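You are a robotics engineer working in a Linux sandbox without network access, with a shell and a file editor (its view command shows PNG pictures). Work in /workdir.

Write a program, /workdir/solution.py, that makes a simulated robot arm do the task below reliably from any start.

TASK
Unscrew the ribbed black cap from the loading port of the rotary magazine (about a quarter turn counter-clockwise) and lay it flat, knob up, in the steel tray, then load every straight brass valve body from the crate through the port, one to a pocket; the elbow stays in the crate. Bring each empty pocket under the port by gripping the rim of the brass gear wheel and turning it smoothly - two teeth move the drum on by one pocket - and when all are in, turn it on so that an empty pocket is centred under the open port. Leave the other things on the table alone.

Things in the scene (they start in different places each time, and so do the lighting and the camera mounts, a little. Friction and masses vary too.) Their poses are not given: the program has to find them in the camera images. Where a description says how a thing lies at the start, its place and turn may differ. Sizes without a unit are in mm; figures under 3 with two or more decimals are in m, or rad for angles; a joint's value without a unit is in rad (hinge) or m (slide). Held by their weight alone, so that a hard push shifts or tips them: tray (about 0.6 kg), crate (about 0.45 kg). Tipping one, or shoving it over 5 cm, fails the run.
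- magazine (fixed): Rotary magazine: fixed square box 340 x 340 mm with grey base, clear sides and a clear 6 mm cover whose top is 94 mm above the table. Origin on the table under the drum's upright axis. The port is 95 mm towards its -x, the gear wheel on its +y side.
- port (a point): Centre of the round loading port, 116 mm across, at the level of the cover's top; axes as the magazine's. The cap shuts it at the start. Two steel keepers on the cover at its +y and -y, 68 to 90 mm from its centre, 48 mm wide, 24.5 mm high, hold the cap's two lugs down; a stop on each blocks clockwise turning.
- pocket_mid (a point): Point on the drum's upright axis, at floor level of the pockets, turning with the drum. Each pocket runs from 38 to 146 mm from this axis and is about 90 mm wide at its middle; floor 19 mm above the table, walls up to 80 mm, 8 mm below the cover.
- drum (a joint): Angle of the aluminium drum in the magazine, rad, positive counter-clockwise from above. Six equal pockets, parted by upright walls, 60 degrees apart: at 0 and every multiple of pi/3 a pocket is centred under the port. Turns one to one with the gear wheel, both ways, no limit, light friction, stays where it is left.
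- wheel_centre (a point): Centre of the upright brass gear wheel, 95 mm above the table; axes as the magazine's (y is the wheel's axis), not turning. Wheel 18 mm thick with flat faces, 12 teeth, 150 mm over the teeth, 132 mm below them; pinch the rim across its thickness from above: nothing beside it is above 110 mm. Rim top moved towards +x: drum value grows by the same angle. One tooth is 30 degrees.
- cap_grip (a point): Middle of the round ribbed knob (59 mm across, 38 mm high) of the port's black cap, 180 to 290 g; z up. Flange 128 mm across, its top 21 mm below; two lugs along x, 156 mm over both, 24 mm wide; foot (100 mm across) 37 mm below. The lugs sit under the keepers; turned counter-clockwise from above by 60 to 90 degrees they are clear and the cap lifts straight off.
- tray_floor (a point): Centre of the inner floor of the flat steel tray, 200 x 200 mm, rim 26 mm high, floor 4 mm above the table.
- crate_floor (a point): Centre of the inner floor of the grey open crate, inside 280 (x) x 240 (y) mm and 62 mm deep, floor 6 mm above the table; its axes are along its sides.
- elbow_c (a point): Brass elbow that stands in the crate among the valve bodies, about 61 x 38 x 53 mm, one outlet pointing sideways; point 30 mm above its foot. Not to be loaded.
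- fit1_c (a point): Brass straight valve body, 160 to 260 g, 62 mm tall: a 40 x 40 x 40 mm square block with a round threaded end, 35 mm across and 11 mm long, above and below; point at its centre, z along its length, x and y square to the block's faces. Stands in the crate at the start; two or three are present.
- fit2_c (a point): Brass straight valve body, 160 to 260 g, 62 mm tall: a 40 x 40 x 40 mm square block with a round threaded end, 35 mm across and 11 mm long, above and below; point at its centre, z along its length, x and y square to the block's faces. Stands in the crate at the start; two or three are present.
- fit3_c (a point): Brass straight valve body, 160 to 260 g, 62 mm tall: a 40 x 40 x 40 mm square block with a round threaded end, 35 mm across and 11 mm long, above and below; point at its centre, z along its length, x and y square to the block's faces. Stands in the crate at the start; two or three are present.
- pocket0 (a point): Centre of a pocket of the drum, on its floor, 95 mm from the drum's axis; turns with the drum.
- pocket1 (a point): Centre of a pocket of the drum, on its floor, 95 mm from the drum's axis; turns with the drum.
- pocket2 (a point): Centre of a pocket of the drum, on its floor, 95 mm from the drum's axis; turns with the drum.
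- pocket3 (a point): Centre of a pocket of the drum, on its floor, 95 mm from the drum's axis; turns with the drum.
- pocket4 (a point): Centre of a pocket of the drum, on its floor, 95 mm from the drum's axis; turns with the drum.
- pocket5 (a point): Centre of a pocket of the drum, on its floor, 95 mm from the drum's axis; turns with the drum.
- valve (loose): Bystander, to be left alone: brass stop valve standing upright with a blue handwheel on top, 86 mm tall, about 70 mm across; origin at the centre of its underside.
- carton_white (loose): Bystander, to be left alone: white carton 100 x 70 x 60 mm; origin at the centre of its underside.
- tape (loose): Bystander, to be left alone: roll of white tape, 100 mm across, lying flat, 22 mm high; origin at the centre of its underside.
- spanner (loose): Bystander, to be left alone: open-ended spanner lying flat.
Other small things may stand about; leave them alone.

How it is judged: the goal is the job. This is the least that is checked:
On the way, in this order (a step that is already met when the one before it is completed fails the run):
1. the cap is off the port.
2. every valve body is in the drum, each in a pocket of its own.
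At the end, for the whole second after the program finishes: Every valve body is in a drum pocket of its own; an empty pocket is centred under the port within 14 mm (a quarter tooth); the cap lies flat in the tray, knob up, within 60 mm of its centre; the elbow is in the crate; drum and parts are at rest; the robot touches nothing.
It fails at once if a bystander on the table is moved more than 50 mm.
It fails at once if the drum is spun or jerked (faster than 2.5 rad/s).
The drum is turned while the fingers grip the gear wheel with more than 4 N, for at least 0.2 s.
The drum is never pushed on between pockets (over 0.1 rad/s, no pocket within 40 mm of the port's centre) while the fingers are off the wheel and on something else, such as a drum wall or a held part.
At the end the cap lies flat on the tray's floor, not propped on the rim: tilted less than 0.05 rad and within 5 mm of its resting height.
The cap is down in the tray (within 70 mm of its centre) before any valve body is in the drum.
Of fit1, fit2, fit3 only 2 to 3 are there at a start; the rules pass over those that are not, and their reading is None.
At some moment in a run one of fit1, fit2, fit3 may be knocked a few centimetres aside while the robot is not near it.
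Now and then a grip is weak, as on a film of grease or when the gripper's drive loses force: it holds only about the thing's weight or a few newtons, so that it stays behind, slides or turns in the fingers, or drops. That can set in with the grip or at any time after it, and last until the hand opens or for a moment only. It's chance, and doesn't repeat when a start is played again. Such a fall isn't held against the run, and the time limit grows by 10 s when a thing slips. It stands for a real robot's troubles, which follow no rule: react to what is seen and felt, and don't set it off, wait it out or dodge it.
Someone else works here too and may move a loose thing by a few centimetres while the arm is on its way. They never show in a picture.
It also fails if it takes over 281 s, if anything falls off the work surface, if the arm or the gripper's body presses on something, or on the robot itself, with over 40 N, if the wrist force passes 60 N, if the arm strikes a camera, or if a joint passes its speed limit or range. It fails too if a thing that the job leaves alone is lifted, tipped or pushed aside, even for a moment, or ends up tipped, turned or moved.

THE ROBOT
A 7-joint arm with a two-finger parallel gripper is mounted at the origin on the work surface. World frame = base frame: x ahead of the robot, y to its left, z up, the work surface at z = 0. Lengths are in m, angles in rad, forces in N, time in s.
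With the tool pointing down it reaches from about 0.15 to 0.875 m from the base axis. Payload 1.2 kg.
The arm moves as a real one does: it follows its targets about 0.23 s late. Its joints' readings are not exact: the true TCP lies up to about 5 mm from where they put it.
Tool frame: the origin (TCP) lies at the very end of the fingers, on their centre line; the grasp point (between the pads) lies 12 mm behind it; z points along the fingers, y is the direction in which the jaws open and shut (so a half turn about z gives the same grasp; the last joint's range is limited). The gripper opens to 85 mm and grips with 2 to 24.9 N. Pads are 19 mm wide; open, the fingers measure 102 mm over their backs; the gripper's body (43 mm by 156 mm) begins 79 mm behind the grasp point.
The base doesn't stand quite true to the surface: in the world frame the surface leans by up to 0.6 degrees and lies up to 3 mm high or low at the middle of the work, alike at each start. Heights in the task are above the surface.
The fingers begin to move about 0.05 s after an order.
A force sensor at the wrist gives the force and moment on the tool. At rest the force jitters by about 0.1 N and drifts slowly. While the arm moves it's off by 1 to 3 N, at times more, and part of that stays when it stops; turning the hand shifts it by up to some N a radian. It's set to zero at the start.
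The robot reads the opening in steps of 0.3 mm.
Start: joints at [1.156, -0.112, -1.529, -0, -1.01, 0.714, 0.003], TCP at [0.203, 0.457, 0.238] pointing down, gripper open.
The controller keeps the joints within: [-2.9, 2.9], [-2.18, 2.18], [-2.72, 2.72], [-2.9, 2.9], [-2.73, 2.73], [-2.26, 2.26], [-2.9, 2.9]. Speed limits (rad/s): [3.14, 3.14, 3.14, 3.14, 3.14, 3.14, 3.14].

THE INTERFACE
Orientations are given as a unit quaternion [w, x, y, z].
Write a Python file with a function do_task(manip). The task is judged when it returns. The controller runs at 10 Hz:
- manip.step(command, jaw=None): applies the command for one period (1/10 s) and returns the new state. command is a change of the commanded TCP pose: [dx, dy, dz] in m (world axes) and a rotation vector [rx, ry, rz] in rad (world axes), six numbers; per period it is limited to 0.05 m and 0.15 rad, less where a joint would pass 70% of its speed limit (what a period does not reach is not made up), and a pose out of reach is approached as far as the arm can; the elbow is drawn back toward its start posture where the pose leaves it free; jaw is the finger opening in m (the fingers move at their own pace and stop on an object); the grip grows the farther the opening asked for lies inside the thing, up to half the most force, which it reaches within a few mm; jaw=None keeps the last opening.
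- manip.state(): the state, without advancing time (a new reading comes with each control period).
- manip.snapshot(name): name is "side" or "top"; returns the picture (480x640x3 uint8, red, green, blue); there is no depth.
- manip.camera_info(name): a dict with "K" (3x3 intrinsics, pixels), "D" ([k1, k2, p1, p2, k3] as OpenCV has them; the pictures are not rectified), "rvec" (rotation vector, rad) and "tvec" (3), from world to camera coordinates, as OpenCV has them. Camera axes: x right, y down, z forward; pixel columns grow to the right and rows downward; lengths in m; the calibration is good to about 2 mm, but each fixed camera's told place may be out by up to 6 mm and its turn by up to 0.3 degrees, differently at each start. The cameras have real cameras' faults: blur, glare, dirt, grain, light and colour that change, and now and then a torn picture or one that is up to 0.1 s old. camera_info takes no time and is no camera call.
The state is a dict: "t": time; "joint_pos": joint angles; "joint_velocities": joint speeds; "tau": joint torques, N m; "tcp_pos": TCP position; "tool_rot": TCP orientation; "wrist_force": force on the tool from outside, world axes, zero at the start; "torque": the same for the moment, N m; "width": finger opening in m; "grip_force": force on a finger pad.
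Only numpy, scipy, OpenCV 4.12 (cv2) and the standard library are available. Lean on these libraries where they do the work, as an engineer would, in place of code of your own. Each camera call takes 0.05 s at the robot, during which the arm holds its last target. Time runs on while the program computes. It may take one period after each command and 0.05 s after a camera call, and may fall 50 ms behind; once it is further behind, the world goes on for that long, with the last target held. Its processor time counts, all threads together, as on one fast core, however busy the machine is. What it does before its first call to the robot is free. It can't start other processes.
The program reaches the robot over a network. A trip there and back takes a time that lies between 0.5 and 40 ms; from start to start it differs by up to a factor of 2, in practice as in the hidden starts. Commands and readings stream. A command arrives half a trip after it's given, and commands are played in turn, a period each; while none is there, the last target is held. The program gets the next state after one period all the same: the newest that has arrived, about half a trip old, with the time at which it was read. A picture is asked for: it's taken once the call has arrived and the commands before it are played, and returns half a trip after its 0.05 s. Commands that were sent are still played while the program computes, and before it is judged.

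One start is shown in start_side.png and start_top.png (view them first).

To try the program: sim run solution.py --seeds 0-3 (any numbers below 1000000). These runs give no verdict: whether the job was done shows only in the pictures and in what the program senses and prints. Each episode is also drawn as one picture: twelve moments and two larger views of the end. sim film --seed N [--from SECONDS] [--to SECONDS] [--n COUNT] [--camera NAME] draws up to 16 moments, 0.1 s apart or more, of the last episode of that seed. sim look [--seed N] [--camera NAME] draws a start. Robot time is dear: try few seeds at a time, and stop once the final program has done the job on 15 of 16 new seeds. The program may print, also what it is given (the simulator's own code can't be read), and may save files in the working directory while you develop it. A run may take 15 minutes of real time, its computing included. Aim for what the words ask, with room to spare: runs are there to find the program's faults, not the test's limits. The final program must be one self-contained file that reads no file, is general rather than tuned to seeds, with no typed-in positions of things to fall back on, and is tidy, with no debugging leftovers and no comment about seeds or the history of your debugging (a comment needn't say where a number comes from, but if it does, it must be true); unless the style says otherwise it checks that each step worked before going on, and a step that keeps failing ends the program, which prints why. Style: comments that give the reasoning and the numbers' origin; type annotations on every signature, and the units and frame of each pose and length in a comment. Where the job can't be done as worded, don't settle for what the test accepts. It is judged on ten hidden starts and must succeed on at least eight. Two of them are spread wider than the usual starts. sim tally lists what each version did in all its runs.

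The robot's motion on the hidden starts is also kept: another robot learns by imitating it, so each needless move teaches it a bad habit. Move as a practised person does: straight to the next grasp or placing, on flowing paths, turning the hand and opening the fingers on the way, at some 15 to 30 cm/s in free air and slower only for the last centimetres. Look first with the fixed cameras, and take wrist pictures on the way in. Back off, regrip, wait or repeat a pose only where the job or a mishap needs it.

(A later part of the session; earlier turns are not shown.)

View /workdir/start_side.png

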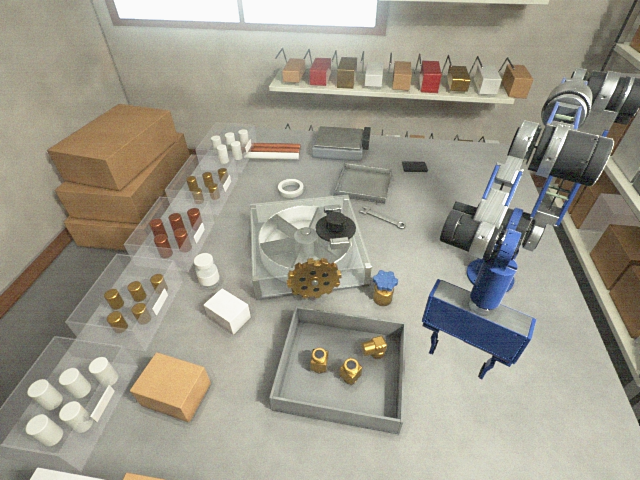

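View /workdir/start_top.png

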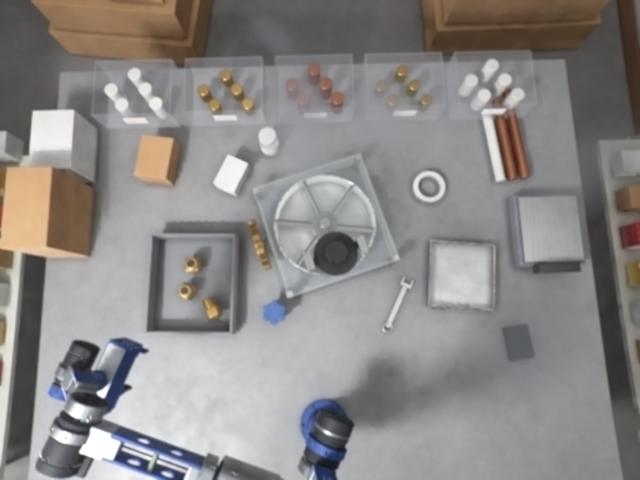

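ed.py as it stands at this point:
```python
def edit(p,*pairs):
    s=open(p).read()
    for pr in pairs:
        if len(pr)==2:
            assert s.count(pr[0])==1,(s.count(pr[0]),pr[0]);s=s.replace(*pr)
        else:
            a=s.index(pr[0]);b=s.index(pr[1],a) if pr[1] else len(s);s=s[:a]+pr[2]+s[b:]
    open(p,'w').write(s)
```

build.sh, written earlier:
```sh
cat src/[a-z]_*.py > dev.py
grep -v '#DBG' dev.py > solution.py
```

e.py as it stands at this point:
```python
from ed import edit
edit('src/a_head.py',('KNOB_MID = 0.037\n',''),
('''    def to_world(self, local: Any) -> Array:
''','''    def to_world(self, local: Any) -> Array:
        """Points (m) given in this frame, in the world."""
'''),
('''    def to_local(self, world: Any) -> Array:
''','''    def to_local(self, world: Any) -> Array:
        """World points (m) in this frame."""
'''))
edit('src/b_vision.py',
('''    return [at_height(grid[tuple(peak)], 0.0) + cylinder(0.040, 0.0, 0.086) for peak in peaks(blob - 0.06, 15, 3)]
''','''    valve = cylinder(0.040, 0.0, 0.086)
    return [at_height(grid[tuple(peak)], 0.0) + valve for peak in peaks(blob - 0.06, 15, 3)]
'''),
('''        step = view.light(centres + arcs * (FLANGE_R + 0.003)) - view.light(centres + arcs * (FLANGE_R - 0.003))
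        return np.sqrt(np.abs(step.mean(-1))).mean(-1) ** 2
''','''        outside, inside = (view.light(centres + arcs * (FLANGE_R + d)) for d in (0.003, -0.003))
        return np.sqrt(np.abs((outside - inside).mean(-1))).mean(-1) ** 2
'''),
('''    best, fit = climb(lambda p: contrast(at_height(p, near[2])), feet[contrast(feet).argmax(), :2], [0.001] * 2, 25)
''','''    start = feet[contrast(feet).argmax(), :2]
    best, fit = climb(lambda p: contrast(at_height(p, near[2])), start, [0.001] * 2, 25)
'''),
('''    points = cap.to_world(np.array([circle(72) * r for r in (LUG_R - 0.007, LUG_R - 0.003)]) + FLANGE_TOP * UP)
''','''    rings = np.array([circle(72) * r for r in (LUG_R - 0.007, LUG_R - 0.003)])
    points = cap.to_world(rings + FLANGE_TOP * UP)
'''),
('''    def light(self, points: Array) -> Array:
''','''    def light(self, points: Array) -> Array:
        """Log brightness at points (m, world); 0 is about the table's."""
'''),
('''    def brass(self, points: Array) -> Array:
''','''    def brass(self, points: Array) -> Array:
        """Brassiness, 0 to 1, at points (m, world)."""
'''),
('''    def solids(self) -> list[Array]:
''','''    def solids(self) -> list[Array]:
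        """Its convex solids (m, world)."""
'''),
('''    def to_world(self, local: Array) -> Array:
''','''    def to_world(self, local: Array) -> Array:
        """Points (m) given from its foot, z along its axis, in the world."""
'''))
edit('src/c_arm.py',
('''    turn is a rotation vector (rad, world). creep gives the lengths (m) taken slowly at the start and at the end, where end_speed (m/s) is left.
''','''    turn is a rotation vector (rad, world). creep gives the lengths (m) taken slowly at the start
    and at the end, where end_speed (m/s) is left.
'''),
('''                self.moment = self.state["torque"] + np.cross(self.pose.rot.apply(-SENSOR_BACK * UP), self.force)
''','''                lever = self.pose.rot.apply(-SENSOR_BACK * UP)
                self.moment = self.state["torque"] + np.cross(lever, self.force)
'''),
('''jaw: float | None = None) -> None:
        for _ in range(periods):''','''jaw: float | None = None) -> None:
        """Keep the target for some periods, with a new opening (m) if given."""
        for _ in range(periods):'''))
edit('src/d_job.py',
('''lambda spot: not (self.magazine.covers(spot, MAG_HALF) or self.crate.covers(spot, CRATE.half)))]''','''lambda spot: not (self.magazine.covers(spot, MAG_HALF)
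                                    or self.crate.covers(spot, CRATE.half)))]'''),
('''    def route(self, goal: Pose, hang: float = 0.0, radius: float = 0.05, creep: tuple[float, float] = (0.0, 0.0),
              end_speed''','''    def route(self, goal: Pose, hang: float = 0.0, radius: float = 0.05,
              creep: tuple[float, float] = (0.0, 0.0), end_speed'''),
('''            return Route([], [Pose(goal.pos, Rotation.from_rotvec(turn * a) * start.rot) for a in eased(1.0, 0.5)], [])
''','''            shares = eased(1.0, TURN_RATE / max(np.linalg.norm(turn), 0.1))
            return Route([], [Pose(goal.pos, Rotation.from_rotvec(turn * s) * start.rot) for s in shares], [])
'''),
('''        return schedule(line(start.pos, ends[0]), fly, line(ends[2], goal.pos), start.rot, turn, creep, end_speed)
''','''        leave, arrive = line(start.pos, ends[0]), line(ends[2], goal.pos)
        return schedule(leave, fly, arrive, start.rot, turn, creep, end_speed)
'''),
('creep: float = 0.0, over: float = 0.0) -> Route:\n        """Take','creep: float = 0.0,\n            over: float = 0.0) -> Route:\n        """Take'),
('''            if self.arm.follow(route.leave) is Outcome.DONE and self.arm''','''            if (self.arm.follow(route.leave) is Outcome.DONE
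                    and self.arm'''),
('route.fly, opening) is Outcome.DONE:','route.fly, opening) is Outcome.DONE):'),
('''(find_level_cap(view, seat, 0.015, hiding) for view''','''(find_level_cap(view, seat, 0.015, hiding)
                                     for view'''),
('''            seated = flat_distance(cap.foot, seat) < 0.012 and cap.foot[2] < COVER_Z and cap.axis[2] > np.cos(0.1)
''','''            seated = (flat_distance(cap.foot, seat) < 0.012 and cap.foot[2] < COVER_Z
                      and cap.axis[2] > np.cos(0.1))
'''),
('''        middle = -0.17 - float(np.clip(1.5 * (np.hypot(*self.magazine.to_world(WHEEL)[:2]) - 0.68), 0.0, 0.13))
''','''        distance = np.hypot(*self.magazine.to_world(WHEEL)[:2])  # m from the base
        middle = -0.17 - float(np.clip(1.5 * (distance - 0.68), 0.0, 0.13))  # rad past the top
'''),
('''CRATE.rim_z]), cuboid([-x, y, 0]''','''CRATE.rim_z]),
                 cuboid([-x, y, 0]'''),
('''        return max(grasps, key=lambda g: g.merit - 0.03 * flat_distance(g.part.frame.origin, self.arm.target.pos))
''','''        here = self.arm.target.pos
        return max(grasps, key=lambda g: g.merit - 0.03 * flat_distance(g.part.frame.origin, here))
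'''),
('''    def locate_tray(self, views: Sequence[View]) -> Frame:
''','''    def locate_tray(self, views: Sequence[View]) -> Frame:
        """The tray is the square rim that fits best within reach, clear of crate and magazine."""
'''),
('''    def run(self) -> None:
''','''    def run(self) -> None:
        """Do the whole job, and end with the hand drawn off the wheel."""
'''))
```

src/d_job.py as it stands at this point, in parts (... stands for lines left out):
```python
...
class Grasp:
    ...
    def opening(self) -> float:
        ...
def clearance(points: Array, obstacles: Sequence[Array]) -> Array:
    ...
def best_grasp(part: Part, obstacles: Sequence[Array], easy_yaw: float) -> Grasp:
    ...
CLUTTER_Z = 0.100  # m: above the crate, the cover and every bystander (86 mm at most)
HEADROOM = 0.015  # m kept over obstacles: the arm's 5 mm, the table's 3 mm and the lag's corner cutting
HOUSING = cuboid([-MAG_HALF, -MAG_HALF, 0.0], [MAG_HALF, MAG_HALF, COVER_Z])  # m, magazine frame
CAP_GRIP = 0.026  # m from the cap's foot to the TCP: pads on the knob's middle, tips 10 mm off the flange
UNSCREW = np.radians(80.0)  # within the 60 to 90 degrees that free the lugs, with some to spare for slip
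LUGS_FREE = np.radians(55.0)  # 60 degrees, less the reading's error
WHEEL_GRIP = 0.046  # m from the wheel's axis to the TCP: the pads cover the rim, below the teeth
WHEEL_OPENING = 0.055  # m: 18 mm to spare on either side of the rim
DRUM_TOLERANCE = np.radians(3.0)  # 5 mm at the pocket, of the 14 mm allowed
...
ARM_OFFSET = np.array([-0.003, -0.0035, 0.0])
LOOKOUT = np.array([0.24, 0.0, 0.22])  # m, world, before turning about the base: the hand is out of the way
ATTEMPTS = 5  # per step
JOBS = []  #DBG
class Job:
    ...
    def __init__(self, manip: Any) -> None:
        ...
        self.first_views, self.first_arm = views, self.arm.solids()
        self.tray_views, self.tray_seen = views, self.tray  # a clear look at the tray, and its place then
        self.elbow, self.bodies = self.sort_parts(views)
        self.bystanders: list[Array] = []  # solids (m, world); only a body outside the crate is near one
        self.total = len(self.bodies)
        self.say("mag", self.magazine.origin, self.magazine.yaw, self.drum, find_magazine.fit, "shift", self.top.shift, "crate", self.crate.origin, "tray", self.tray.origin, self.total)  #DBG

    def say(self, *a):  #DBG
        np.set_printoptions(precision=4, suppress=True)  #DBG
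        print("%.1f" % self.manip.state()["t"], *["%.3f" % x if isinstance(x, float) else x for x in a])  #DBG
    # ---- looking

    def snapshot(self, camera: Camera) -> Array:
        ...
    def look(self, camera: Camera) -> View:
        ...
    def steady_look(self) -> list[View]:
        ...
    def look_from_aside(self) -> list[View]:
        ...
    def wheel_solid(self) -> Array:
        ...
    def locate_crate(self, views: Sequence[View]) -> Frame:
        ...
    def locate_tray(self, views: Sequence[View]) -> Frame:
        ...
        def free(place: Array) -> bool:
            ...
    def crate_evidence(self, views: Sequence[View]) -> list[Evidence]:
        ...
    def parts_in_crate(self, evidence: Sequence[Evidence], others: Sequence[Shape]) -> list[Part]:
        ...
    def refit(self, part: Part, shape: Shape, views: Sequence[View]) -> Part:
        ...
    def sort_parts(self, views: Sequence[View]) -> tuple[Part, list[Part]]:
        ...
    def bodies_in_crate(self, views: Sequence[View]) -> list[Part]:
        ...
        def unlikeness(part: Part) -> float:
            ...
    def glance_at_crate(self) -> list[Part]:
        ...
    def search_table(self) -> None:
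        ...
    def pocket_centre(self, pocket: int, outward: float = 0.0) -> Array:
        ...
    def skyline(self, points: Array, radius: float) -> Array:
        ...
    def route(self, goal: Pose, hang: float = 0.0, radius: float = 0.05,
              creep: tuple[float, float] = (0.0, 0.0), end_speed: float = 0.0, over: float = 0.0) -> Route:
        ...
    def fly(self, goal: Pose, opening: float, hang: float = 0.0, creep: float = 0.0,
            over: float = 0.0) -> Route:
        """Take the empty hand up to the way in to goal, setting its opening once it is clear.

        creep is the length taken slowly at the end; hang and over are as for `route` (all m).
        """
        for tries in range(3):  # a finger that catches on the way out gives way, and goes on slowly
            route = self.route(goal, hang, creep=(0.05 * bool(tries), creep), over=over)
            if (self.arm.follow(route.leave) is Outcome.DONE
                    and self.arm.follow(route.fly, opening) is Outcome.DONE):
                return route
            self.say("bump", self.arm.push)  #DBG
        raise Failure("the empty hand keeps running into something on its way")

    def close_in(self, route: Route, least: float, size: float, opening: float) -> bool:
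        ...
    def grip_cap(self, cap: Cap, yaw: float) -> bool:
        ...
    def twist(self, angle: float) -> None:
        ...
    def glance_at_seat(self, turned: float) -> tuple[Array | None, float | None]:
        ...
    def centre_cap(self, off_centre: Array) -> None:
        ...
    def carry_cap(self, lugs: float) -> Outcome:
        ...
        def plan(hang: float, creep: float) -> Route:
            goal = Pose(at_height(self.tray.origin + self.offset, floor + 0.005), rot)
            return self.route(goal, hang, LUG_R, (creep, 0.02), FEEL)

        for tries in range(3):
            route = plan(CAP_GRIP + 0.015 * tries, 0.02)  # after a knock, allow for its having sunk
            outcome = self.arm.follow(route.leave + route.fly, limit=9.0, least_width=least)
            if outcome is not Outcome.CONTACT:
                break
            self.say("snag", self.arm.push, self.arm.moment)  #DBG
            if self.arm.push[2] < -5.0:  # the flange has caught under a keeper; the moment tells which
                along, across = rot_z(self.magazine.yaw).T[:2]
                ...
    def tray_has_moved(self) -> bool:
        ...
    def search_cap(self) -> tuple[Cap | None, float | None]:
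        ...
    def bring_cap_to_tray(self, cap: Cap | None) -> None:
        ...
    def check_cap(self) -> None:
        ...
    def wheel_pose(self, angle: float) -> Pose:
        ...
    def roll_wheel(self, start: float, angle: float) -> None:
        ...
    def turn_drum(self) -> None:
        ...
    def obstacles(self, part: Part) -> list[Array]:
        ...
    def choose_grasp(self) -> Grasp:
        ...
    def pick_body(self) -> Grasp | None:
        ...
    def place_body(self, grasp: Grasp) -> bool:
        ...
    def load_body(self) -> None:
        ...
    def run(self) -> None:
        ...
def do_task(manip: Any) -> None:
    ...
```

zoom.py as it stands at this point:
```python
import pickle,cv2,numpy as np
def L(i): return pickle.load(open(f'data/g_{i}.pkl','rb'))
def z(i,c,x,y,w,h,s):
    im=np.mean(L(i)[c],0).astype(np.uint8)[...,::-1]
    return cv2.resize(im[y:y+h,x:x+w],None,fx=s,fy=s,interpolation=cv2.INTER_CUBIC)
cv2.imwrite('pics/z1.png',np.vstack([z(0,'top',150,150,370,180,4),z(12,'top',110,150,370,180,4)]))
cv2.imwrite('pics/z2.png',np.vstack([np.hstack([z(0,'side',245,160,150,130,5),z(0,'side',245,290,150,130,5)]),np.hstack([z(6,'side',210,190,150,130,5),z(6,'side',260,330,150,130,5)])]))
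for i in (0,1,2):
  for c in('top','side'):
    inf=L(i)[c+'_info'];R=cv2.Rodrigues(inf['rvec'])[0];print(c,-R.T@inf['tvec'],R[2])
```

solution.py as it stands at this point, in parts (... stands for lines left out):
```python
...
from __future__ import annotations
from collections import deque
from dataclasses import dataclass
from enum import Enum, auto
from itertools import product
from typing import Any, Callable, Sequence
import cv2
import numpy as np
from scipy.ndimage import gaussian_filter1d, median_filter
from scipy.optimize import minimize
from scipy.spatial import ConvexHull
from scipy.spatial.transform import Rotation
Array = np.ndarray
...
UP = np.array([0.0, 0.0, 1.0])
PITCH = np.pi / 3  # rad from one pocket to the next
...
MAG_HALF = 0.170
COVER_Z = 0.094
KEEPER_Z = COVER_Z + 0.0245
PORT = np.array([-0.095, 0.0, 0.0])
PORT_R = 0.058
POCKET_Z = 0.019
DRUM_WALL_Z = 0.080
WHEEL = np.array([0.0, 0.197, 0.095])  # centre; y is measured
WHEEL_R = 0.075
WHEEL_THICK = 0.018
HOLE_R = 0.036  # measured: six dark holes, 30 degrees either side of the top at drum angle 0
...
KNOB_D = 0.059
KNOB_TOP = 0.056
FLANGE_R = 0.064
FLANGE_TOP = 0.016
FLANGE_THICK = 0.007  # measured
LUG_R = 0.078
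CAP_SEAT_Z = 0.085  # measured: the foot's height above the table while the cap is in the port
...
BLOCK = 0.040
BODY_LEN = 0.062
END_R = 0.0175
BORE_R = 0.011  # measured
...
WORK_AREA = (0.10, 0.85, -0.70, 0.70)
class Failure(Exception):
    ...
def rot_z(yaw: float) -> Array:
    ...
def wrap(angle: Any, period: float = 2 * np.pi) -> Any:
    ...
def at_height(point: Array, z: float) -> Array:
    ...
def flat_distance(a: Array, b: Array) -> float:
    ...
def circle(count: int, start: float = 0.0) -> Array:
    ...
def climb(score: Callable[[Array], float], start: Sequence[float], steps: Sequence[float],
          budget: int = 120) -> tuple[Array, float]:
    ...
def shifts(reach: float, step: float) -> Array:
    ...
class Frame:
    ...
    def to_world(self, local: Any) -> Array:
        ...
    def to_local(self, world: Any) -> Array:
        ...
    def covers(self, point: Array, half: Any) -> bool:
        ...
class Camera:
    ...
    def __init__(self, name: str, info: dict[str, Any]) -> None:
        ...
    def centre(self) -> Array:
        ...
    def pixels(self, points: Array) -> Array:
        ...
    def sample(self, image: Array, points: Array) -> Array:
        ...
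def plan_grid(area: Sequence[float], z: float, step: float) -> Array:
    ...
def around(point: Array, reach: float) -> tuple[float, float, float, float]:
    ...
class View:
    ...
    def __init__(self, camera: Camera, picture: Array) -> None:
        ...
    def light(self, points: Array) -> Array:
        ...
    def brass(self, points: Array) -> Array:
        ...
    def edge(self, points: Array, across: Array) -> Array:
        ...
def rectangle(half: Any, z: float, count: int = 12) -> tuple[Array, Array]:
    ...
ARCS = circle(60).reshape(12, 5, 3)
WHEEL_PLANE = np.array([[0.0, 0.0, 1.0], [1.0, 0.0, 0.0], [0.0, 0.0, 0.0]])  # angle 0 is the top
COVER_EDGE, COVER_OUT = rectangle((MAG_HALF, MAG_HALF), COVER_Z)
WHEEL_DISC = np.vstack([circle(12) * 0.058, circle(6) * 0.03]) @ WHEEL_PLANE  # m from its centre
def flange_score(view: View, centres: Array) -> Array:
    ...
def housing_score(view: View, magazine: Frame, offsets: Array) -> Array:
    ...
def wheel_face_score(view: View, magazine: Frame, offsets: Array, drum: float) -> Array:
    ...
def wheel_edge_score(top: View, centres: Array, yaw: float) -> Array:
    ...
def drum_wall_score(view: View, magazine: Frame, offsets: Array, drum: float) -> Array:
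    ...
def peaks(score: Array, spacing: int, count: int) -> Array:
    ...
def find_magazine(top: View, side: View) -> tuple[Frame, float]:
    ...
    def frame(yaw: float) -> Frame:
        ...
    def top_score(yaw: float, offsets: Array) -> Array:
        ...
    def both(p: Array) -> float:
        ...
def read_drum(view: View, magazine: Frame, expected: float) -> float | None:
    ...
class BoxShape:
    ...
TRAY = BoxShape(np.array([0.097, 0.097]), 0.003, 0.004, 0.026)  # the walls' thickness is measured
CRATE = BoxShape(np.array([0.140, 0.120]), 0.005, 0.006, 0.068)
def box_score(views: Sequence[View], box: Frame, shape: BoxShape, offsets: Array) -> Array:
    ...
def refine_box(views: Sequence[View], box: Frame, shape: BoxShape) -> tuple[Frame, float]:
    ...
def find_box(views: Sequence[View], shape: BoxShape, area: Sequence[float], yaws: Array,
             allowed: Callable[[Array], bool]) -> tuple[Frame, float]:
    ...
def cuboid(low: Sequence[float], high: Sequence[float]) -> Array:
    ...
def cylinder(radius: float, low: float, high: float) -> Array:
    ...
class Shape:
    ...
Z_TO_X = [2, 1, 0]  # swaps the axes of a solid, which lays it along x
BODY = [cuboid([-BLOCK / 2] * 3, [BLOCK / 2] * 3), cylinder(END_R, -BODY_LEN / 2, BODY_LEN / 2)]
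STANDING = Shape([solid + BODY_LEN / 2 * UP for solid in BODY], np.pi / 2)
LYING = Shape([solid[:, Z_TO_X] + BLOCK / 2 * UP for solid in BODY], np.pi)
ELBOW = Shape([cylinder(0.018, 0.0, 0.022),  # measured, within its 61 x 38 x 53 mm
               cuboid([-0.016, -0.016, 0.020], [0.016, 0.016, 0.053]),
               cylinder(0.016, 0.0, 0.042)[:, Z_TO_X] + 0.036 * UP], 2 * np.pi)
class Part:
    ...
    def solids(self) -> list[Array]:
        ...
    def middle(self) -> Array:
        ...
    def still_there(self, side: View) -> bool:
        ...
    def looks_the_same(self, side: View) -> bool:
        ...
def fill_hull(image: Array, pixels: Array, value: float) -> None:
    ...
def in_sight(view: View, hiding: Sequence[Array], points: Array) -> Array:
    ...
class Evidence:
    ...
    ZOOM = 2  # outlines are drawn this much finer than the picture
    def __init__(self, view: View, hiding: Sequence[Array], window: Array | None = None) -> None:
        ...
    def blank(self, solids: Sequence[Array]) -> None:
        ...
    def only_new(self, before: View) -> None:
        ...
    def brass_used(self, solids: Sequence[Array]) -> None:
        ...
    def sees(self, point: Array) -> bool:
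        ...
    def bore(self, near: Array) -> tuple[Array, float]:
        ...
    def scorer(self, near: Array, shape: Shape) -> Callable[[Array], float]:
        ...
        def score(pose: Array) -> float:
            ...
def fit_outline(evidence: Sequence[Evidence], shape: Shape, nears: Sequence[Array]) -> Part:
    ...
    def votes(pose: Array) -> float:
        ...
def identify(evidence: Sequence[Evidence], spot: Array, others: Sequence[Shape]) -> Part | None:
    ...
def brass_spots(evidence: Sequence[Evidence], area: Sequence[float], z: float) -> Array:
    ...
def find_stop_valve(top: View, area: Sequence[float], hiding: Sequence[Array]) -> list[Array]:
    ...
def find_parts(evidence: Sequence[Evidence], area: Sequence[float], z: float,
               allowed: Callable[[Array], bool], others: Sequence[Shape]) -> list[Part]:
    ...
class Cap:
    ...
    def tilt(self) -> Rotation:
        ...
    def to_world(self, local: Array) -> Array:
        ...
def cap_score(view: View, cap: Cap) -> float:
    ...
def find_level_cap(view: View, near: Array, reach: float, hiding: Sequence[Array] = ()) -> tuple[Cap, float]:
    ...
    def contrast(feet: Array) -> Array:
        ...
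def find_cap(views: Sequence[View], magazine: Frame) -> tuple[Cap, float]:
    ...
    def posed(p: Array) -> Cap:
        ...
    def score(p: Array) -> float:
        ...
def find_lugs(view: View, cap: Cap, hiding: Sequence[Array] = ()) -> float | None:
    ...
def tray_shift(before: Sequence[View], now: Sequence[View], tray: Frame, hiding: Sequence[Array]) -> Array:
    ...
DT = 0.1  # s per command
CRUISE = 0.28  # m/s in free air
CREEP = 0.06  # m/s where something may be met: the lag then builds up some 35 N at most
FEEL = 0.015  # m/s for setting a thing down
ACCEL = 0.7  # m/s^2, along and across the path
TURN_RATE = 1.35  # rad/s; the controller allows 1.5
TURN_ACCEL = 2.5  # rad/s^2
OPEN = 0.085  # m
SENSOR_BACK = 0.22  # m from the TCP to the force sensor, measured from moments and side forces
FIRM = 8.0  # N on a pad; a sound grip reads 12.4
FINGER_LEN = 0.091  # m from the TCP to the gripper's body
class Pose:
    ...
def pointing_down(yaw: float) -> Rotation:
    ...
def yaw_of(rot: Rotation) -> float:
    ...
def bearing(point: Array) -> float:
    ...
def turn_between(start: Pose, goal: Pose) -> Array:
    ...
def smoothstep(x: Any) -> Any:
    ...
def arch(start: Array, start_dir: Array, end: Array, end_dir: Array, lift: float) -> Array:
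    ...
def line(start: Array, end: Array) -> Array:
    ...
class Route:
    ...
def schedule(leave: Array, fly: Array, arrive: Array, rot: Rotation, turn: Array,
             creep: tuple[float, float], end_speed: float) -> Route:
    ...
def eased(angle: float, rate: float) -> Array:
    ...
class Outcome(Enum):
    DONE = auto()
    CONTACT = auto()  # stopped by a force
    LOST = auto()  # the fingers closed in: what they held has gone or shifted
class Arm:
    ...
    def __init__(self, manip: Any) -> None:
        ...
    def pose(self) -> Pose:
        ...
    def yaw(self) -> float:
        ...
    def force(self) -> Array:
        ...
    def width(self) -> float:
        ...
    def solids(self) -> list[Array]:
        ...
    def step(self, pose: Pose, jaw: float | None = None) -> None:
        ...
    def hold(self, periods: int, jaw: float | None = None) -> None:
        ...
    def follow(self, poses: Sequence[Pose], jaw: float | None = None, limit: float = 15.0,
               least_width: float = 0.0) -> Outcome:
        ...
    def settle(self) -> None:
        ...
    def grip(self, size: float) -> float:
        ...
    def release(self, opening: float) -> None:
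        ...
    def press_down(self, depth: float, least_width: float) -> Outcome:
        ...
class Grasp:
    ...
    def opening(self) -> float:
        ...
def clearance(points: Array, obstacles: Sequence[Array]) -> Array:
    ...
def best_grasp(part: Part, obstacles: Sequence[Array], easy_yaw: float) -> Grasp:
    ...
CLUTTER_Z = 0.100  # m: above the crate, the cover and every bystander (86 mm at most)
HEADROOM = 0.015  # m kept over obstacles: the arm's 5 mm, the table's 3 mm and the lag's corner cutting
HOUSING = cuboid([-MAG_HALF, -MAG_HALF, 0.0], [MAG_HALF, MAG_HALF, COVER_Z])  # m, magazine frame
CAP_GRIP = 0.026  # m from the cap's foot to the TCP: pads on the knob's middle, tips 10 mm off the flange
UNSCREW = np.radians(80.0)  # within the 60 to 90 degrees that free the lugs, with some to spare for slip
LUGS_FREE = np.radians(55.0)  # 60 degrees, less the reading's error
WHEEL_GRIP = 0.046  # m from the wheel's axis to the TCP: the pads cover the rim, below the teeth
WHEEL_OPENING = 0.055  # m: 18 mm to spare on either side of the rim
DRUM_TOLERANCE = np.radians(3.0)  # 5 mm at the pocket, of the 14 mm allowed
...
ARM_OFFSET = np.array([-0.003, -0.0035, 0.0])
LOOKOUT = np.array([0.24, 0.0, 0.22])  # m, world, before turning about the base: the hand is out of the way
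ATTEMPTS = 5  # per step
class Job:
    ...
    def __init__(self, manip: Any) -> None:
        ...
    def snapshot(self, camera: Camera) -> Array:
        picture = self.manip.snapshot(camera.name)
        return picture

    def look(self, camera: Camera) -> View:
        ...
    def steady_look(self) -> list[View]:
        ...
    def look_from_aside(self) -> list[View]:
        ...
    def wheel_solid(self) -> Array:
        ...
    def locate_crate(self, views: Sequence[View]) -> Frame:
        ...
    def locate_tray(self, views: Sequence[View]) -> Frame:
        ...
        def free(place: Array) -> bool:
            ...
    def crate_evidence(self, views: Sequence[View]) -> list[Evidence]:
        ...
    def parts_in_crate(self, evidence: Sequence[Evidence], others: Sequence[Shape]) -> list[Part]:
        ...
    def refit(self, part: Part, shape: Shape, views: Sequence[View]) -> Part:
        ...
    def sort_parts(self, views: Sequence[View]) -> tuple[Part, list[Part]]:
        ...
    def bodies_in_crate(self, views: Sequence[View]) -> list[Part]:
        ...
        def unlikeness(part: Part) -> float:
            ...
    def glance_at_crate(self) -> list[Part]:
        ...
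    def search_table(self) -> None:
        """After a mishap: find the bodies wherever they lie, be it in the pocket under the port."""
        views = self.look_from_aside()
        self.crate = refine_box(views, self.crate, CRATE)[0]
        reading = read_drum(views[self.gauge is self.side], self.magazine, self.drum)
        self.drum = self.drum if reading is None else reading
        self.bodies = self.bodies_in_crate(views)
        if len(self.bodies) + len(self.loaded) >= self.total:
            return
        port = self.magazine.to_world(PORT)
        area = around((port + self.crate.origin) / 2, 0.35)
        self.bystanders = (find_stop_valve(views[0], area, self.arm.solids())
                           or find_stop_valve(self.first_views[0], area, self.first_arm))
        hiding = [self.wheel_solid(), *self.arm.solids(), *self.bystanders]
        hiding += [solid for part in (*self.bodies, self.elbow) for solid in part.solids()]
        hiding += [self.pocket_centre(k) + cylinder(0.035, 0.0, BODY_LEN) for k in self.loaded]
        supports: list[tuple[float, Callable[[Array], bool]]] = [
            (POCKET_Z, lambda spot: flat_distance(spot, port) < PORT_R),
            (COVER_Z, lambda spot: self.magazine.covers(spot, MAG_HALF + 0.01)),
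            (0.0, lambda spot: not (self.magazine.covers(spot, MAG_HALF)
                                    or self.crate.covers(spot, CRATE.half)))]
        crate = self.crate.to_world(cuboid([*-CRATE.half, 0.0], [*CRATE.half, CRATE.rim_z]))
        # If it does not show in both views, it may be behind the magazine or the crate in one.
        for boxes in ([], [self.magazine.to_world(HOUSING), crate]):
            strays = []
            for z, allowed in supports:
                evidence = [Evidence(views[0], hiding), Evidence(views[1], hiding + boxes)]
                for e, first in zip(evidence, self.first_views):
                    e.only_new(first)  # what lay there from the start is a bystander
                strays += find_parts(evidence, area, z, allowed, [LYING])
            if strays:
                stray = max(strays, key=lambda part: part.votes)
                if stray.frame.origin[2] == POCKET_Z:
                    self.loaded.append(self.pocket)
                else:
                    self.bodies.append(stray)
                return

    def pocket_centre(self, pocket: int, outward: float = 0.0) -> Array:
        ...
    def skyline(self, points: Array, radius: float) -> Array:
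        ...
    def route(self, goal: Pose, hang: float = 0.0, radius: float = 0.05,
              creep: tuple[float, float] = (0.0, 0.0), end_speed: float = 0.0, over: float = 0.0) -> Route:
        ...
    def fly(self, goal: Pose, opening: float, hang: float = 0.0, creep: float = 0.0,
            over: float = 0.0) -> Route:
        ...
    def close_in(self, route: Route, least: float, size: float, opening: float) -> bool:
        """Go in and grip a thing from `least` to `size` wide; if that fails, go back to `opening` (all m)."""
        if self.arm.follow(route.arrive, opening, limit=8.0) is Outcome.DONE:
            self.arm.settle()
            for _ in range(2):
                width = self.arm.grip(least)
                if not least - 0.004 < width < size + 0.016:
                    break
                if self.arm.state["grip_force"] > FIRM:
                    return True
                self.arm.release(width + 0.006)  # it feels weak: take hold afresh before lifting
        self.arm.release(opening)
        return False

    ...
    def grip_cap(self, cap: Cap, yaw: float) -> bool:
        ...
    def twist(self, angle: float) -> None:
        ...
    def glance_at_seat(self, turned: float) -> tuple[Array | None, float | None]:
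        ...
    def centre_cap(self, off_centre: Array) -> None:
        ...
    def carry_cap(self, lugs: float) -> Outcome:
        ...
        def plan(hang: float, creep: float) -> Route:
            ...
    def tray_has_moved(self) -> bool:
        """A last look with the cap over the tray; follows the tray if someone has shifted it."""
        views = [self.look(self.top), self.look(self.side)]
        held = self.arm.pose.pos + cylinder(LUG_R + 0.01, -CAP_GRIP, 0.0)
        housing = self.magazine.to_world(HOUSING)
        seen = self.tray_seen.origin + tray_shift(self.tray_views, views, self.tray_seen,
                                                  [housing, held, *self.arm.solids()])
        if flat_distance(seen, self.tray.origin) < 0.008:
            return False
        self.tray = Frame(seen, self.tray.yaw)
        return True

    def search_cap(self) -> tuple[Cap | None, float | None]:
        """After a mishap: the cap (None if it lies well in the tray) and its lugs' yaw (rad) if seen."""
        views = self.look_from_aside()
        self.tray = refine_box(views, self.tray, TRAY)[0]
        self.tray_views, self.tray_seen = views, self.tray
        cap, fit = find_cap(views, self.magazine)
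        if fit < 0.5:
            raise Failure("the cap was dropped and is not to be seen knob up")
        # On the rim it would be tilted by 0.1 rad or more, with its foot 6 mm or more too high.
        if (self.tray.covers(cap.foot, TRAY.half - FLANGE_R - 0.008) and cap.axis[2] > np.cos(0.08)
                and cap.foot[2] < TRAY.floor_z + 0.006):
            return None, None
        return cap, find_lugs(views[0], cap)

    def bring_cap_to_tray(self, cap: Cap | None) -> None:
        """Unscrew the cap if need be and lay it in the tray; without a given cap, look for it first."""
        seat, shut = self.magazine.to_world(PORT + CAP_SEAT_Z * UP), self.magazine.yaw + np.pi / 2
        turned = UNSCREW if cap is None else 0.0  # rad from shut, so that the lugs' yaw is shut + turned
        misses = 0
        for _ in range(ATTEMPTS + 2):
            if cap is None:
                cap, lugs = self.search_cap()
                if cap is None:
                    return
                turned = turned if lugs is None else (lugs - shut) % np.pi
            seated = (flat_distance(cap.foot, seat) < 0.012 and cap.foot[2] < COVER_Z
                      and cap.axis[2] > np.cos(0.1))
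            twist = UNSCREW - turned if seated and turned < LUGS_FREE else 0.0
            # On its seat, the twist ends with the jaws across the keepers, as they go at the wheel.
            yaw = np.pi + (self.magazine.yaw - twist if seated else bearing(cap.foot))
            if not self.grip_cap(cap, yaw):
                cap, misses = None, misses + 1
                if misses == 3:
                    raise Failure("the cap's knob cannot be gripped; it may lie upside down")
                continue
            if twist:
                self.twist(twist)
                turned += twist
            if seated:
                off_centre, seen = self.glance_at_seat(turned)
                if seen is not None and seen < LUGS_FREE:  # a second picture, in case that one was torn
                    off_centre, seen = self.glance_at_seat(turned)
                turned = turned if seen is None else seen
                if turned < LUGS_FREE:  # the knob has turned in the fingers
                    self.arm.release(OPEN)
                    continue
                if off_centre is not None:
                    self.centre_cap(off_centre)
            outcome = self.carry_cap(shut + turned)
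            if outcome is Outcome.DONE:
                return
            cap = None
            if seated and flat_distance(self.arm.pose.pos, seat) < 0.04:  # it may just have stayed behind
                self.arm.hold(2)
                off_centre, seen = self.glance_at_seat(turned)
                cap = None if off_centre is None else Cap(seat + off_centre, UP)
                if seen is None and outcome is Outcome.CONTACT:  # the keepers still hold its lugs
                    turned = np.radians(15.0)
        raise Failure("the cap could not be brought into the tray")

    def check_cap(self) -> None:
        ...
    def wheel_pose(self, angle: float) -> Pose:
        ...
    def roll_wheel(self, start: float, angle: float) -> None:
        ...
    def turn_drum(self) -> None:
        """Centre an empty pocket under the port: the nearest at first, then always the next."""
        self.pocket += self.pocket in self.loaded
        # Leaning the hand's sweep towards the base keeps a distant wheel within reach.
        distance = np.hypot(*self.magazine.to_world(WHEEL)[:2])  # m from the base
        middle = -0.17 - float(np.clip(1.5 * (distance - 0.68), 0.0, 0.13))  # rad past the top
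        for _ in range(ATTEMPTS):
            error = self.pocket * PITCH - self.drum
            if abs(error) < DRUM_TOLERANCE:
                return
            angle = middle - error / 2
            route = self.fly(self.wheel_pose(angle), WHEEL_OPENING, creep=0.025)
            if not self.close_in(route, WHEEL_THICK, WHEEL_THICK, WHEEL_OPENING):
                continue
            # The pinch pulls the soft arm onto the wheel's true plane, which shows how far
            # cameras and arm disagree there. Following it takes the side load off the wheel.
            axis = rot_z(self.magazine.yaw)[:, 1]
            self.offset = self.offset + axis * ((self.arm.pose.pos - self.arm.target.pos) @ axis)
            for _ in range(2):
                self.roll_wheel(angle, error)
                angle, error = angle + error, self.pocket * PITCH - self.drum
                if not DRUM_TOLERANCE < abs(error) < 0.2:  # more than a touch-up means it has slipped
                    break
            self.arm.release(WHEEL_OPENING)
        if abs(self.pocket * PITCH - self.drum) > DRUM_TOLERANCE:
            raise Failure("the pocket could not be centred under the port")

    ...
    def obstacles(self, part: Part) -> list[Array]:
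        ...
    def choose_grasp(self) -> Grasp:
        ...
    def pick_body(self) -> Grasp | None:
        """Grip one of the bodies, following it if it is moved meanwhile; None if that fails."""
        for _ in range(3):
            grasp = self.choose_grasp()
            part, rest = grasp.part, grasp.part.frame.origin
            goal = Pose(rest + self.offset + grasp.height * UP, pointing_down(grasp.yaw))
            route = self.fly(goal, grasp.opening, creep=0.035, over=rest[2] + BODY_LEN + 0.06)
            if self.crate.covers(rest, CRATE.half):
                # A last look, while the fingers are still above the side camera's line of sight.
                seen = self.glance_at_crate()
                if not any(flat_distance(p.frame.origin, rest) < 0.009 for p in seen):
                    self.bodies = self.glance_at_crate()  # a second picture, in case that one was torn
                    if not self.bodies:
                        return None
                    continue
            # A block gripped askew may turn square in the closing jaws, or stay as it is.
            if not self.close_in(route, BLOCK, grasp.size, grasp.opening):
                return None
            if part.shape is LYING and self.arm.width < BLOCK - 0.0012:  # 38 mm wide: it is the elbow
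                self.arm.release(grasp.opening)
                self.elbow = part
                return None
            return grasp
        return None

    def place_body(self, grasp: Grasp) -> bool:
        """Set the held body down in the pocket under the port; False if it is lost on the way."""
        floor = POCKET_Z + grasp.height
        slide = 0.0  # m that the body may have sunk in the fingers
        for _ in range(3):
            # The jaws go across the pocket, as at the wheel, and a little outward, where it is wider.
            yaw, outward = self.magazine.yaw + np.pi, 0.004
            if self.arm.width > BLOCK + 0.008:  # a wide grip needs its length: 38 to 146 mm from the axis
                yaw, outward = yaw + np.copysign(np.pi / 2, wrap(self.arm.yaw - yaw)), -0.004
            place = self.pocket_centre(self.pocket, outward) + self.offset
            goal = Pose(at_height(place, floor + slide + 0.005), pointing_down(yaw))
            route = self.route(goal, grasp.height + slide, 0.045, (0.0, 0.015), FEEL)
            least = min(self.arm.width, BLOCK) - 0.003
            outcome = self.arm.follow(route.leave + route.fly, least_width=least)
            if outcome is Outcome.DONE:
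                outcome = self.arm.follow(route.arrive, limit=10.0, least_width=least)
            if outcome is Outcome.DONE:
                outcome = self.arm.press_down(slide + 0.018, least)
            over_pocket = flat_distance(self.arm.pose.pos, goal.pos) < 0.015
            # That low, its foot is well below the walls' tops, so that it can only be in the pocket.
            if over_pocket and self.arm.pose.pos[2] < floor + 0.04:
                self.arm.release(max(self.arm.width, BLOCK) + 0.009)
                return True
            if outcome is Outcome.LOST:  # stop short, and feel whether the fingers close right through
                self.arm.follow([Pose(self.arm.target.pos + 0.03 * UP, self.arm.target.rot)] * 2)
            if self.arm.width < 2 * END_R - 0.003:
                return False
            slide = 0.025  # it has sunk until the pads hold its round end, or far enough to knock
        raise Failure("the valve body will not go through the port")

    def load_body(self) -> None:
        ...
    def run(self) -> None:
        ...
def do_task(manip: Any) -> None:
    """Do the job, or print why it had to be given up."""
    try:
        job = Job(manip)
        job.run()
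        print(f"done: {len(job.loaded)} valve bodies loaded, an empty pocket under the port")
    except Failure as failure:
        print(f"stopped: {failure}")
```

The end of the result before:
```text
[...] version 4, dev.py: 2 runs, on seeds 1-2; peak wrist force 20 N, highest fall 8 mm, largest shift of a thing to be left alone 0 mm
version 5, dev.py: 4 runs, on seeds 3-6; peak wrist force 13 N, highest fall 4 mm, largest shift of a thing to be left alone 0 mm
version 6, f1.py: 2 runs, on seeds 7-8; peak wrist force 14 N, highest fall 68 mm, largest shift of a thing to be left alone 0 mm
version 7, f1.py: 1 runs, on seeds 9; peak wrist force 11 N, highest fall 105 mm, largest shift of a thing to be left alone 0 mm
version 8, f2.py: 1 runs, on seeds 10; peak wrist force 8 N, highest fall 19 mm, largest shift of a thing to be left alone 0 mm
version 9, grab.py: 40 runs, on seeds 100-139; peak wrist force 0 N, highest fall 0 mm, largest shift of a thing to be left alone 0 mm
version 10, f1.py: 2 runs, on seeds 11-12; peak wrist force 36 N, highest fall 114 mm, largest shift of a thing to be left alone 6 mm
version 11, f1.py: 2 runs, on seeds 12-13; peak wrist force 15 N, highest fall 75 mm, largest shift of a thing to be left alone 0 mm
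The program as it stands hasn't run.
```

```bash
cd /workdir && cat > e.py <<'E'
from ed import edit
edit('src/d_job.py',
('''        picture = self.manip.snapshot(camera.name)
''','''        """One picture (rows, columns, RGB)."""
        picture = self.manip.snapshot(camera.name)  #DBG
'''),
('''        return picture

''','''        return picture  #DBG
        return self.manip.snapshot(camera.name)

'''),
('''    def say(self, *a):  #DBG''','''    def report(self, event: str) -> None:
        """Tell the operator of something out of the ordinary."""
        print(f"{self.arm.state['t']:5.1f} s: {event}")

    def say(self, *a):  #DBG'''),
('''            self.say("bump", self.arm.push)  #DBG
''','''            self.report("the empty hand touched something")
'''),
('''                self.arm.release(width + 0.006)  # it feels weak: take hold afresh before lifting
        self.arm.release(opening)
''','''                self.report("the grip is weak; taking hold afresh")
                self.arm.release(width + 0.006)
        self.report("no hold was got")
        self.arm.release(opening)
'''),
('''            self.say("snag", self.arm.push, self.arm.moment)  #DBG
''','''            self.say("snag", self.arm.push, self.arm.moment)  #DBG
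            self.report("the cap caught on something")
'''),
('''        self.tray = Frame(seen, self.tray.yaw)
''','''        self.report("the tray has been moved")
        self.tray = Frame(seen, self.tray.yaw)
'''),
('''        views = self.look_from_aside()
        self.tray = refine_box''','''        self.report("looking for the cap")
        views = self.look_from_aside()
        self.tray = refine_box'''),
('''                if turned < LUGS_FREE:  # the knob has turned in the fingers
''','''                if turned < LUGS_FREE:
                    self.report("the knob has turned in the fingers")
'''),
('''            cap = None
            if seated and flat''','''            self.report("the cap did not get to the tray's floor")
            cap = None
            if seated and flat'''),
('''        views = self.look_from_aside()
        self.crate = refine_box''','''        self.report("looking for the valve bodies")
        views = self.look_from_aside()
        self.crate = refine_box'''),
('''                if not DRUM_TOLERANCE < abs(error) < 0.2:  # more than a touch-up means it has slipped
                    break
''','''                if abs(error) < DRUM_TOLERANCE:
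                    break
                self.report(f"the drum is {np.degrees(error):.0f} degrees short")
                if abs(error) > 0.2:  # more than a touch-up means that it has slipped: grip afresh
                    break
'''),
('''                    self.bodies = self.glance_at_crate()  # a second''','''                    self.report("the valve body is no longer where it was")
                    self.bodies = self.glance_at_crate()  # a second'''),
('''            if outcome is Outcome.LOST:  # stop short''','''            self.report("the valve body has slipped or knocked against something")
            if outcome is Outcome.LOST:  # stop short'''),
('''        print(f"done: {len(job.loaded)} valve bodies loaded, an empty pocket under the port")
''','''        miss = abs((job.pocket * PITCH - job.drum) * PORT[0])  # m
        print(f"done: {len(job.loaded)} valve bodies loaded, an empty pocket {miss * 1000:.0f} mm off centre")
'''))
E
python3 e.py; sh build.sh; awk 'length>110' solution.py; python3 -c "import solution"; time sim run solution.py --seeds 200-203 2>&1 | cut -c1-230
```

```text
seed 200: ran (62.13 s, 0.53 s of it while the program computed)
  peaks (forces smoothed over 0.04 s; joint_speed as a share of its limit): {'wrist_N': 14.36, 'joint_speed': 0.43}
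  printed:
     21.5 s: the valve body has slipped or knocked against something
    done: 3 valve bodies loaded, an empty pocket 1 mm off centre
seed 201: ran (57.82 s, 0.53 s of it while the program computed)
  peaks (forces smoothed over 0.04 s; joint_speed as a share of its limit): {'wrist_N': 10.43, 'joint_speed': 0.34}; upsets: ['fit2 knocked at 10.8 s']
  printed:
    done: 3 valve bodies loaded, an empty pocket 0 mm off centre
seed 202: ran (59.18 s, 0.51 s of it while the program computed)
  peaks (forces smoothed over 0.04 s; joint_speed as a share of its limit): {'wrist_N': 9.82, 'joint_speed': 0.44}; upsets: ['fit1 knocked at 35.5 s']
  printed:
      7.9 s: the cap caught on something
    done: 3 valve bodies loaded, an empty pocket 1 mm off centre
seed 203: ran (46.21 s, 0.55 s of it while the program computed)
  peaks (forces smoothed over 0.04 s; joint_speed as a share of its limit): {'wrist_N': 14.56, 'joint_speed': 0.45}; upsets: ['tray was moved 23 mm at 9.9 s', 'fit3 knocked at 14.7 s']
  printed:
     10.1 s: the tray has been moved
    done: 2 valve bodies loaded, an empty pocket 1 mm off centre
seed 200 drawn, picture: /workdir/pics/film_75_200.png
seed 201 drawn, picture: /workdir/pics/film_75_201.png
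seed 202 drawn, picture: /workdir/pics/film_75_202.png
seed 203 drawn, picture: /workdir/pics/film_75_203.png
4 run

real	5m11.904s
user	0m0.076s
sys	0m0.015s
```

View /workdir/pics/film_75_200.png

```bash
cd /workdir && sim film --seed 200 --from 19.8 --to 24.3 --n 16 --camera side; python3 -c "
import cv2;print(cv2.imread('pics/film_75_200.png').shape)"
```

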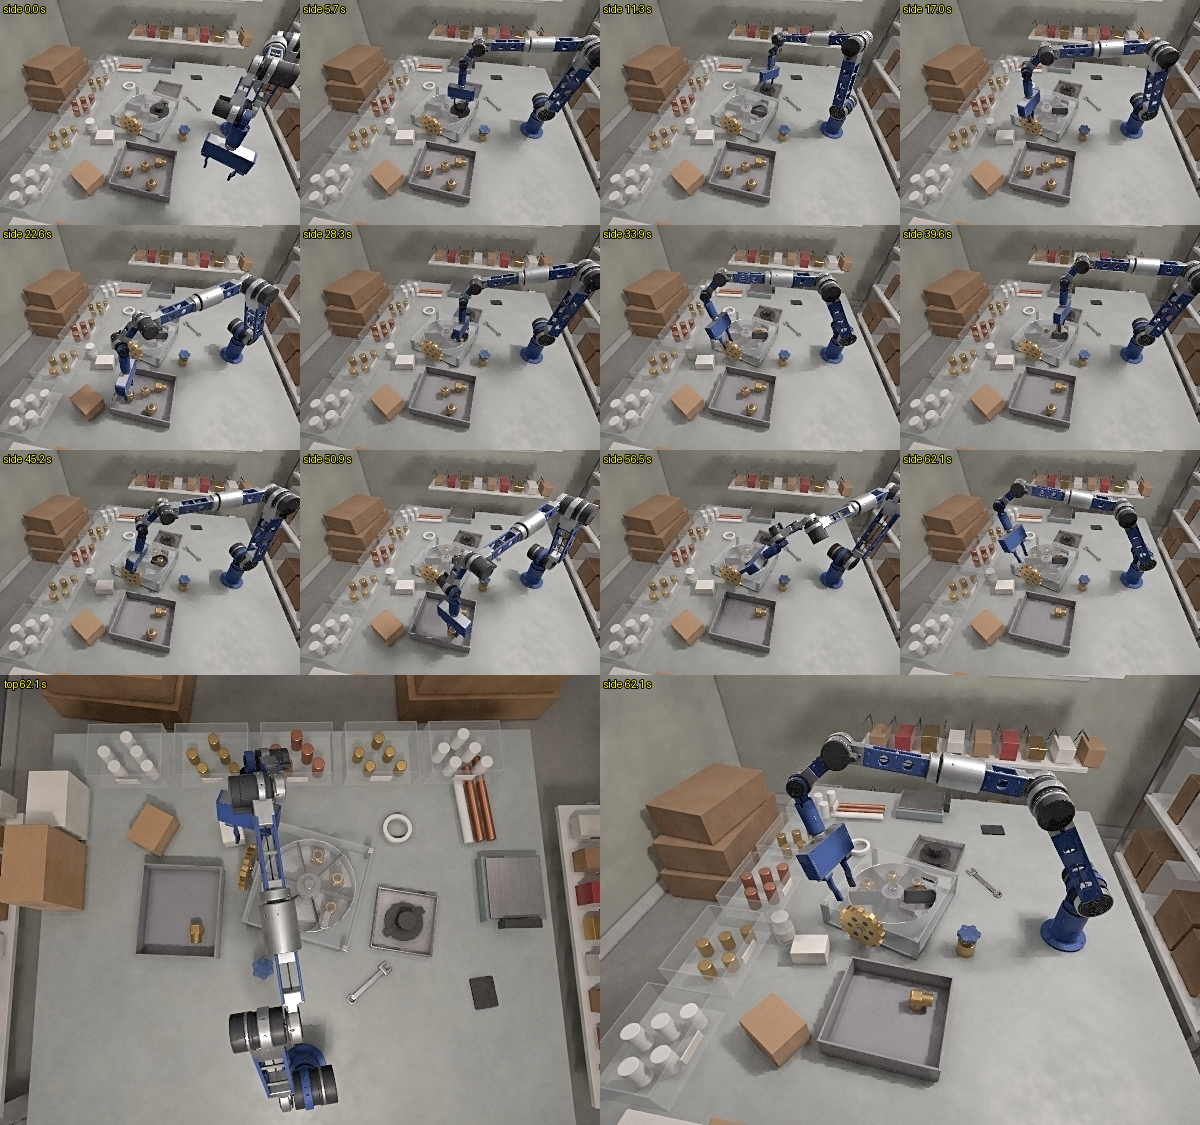

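```text
picture: /workdir/pics/part_0_200.png
(1125, 1200, 3)
```

View /workdir/pics/part_0_200.png

```bash
cd /workdir && cat > ends.py <<'E'
import cv2,sys,glob,os,numpy as np
rows=[]
for s in sys.argv[1:]:
    f=max(glob.glob(f'pics/film_*_{s}.png'),key=os.path.getmtime);im=cv2.imread(f)
    r=np.hstack([im[790:1010,110:490],im[820:1040+0,760:1030]])
    r=cv2.resize(r,None,fx=1.5,fy=1.5,interpolation=cv2.INTER_CUBIC);cv2.putText(r,s,(5,20),0,.7,(0,0,255),2);rows.append(r)
if len(rows)%2: rows.append(rows[0]*0)
cv2.imwrite('pics/z1.png',np.vstack([np.hstack(rows[i:i+2]) for i in range(0,len(rows),2)]))
E
python3 ends.py 200 201 202 203
```

View /workdir/pics/z1.png

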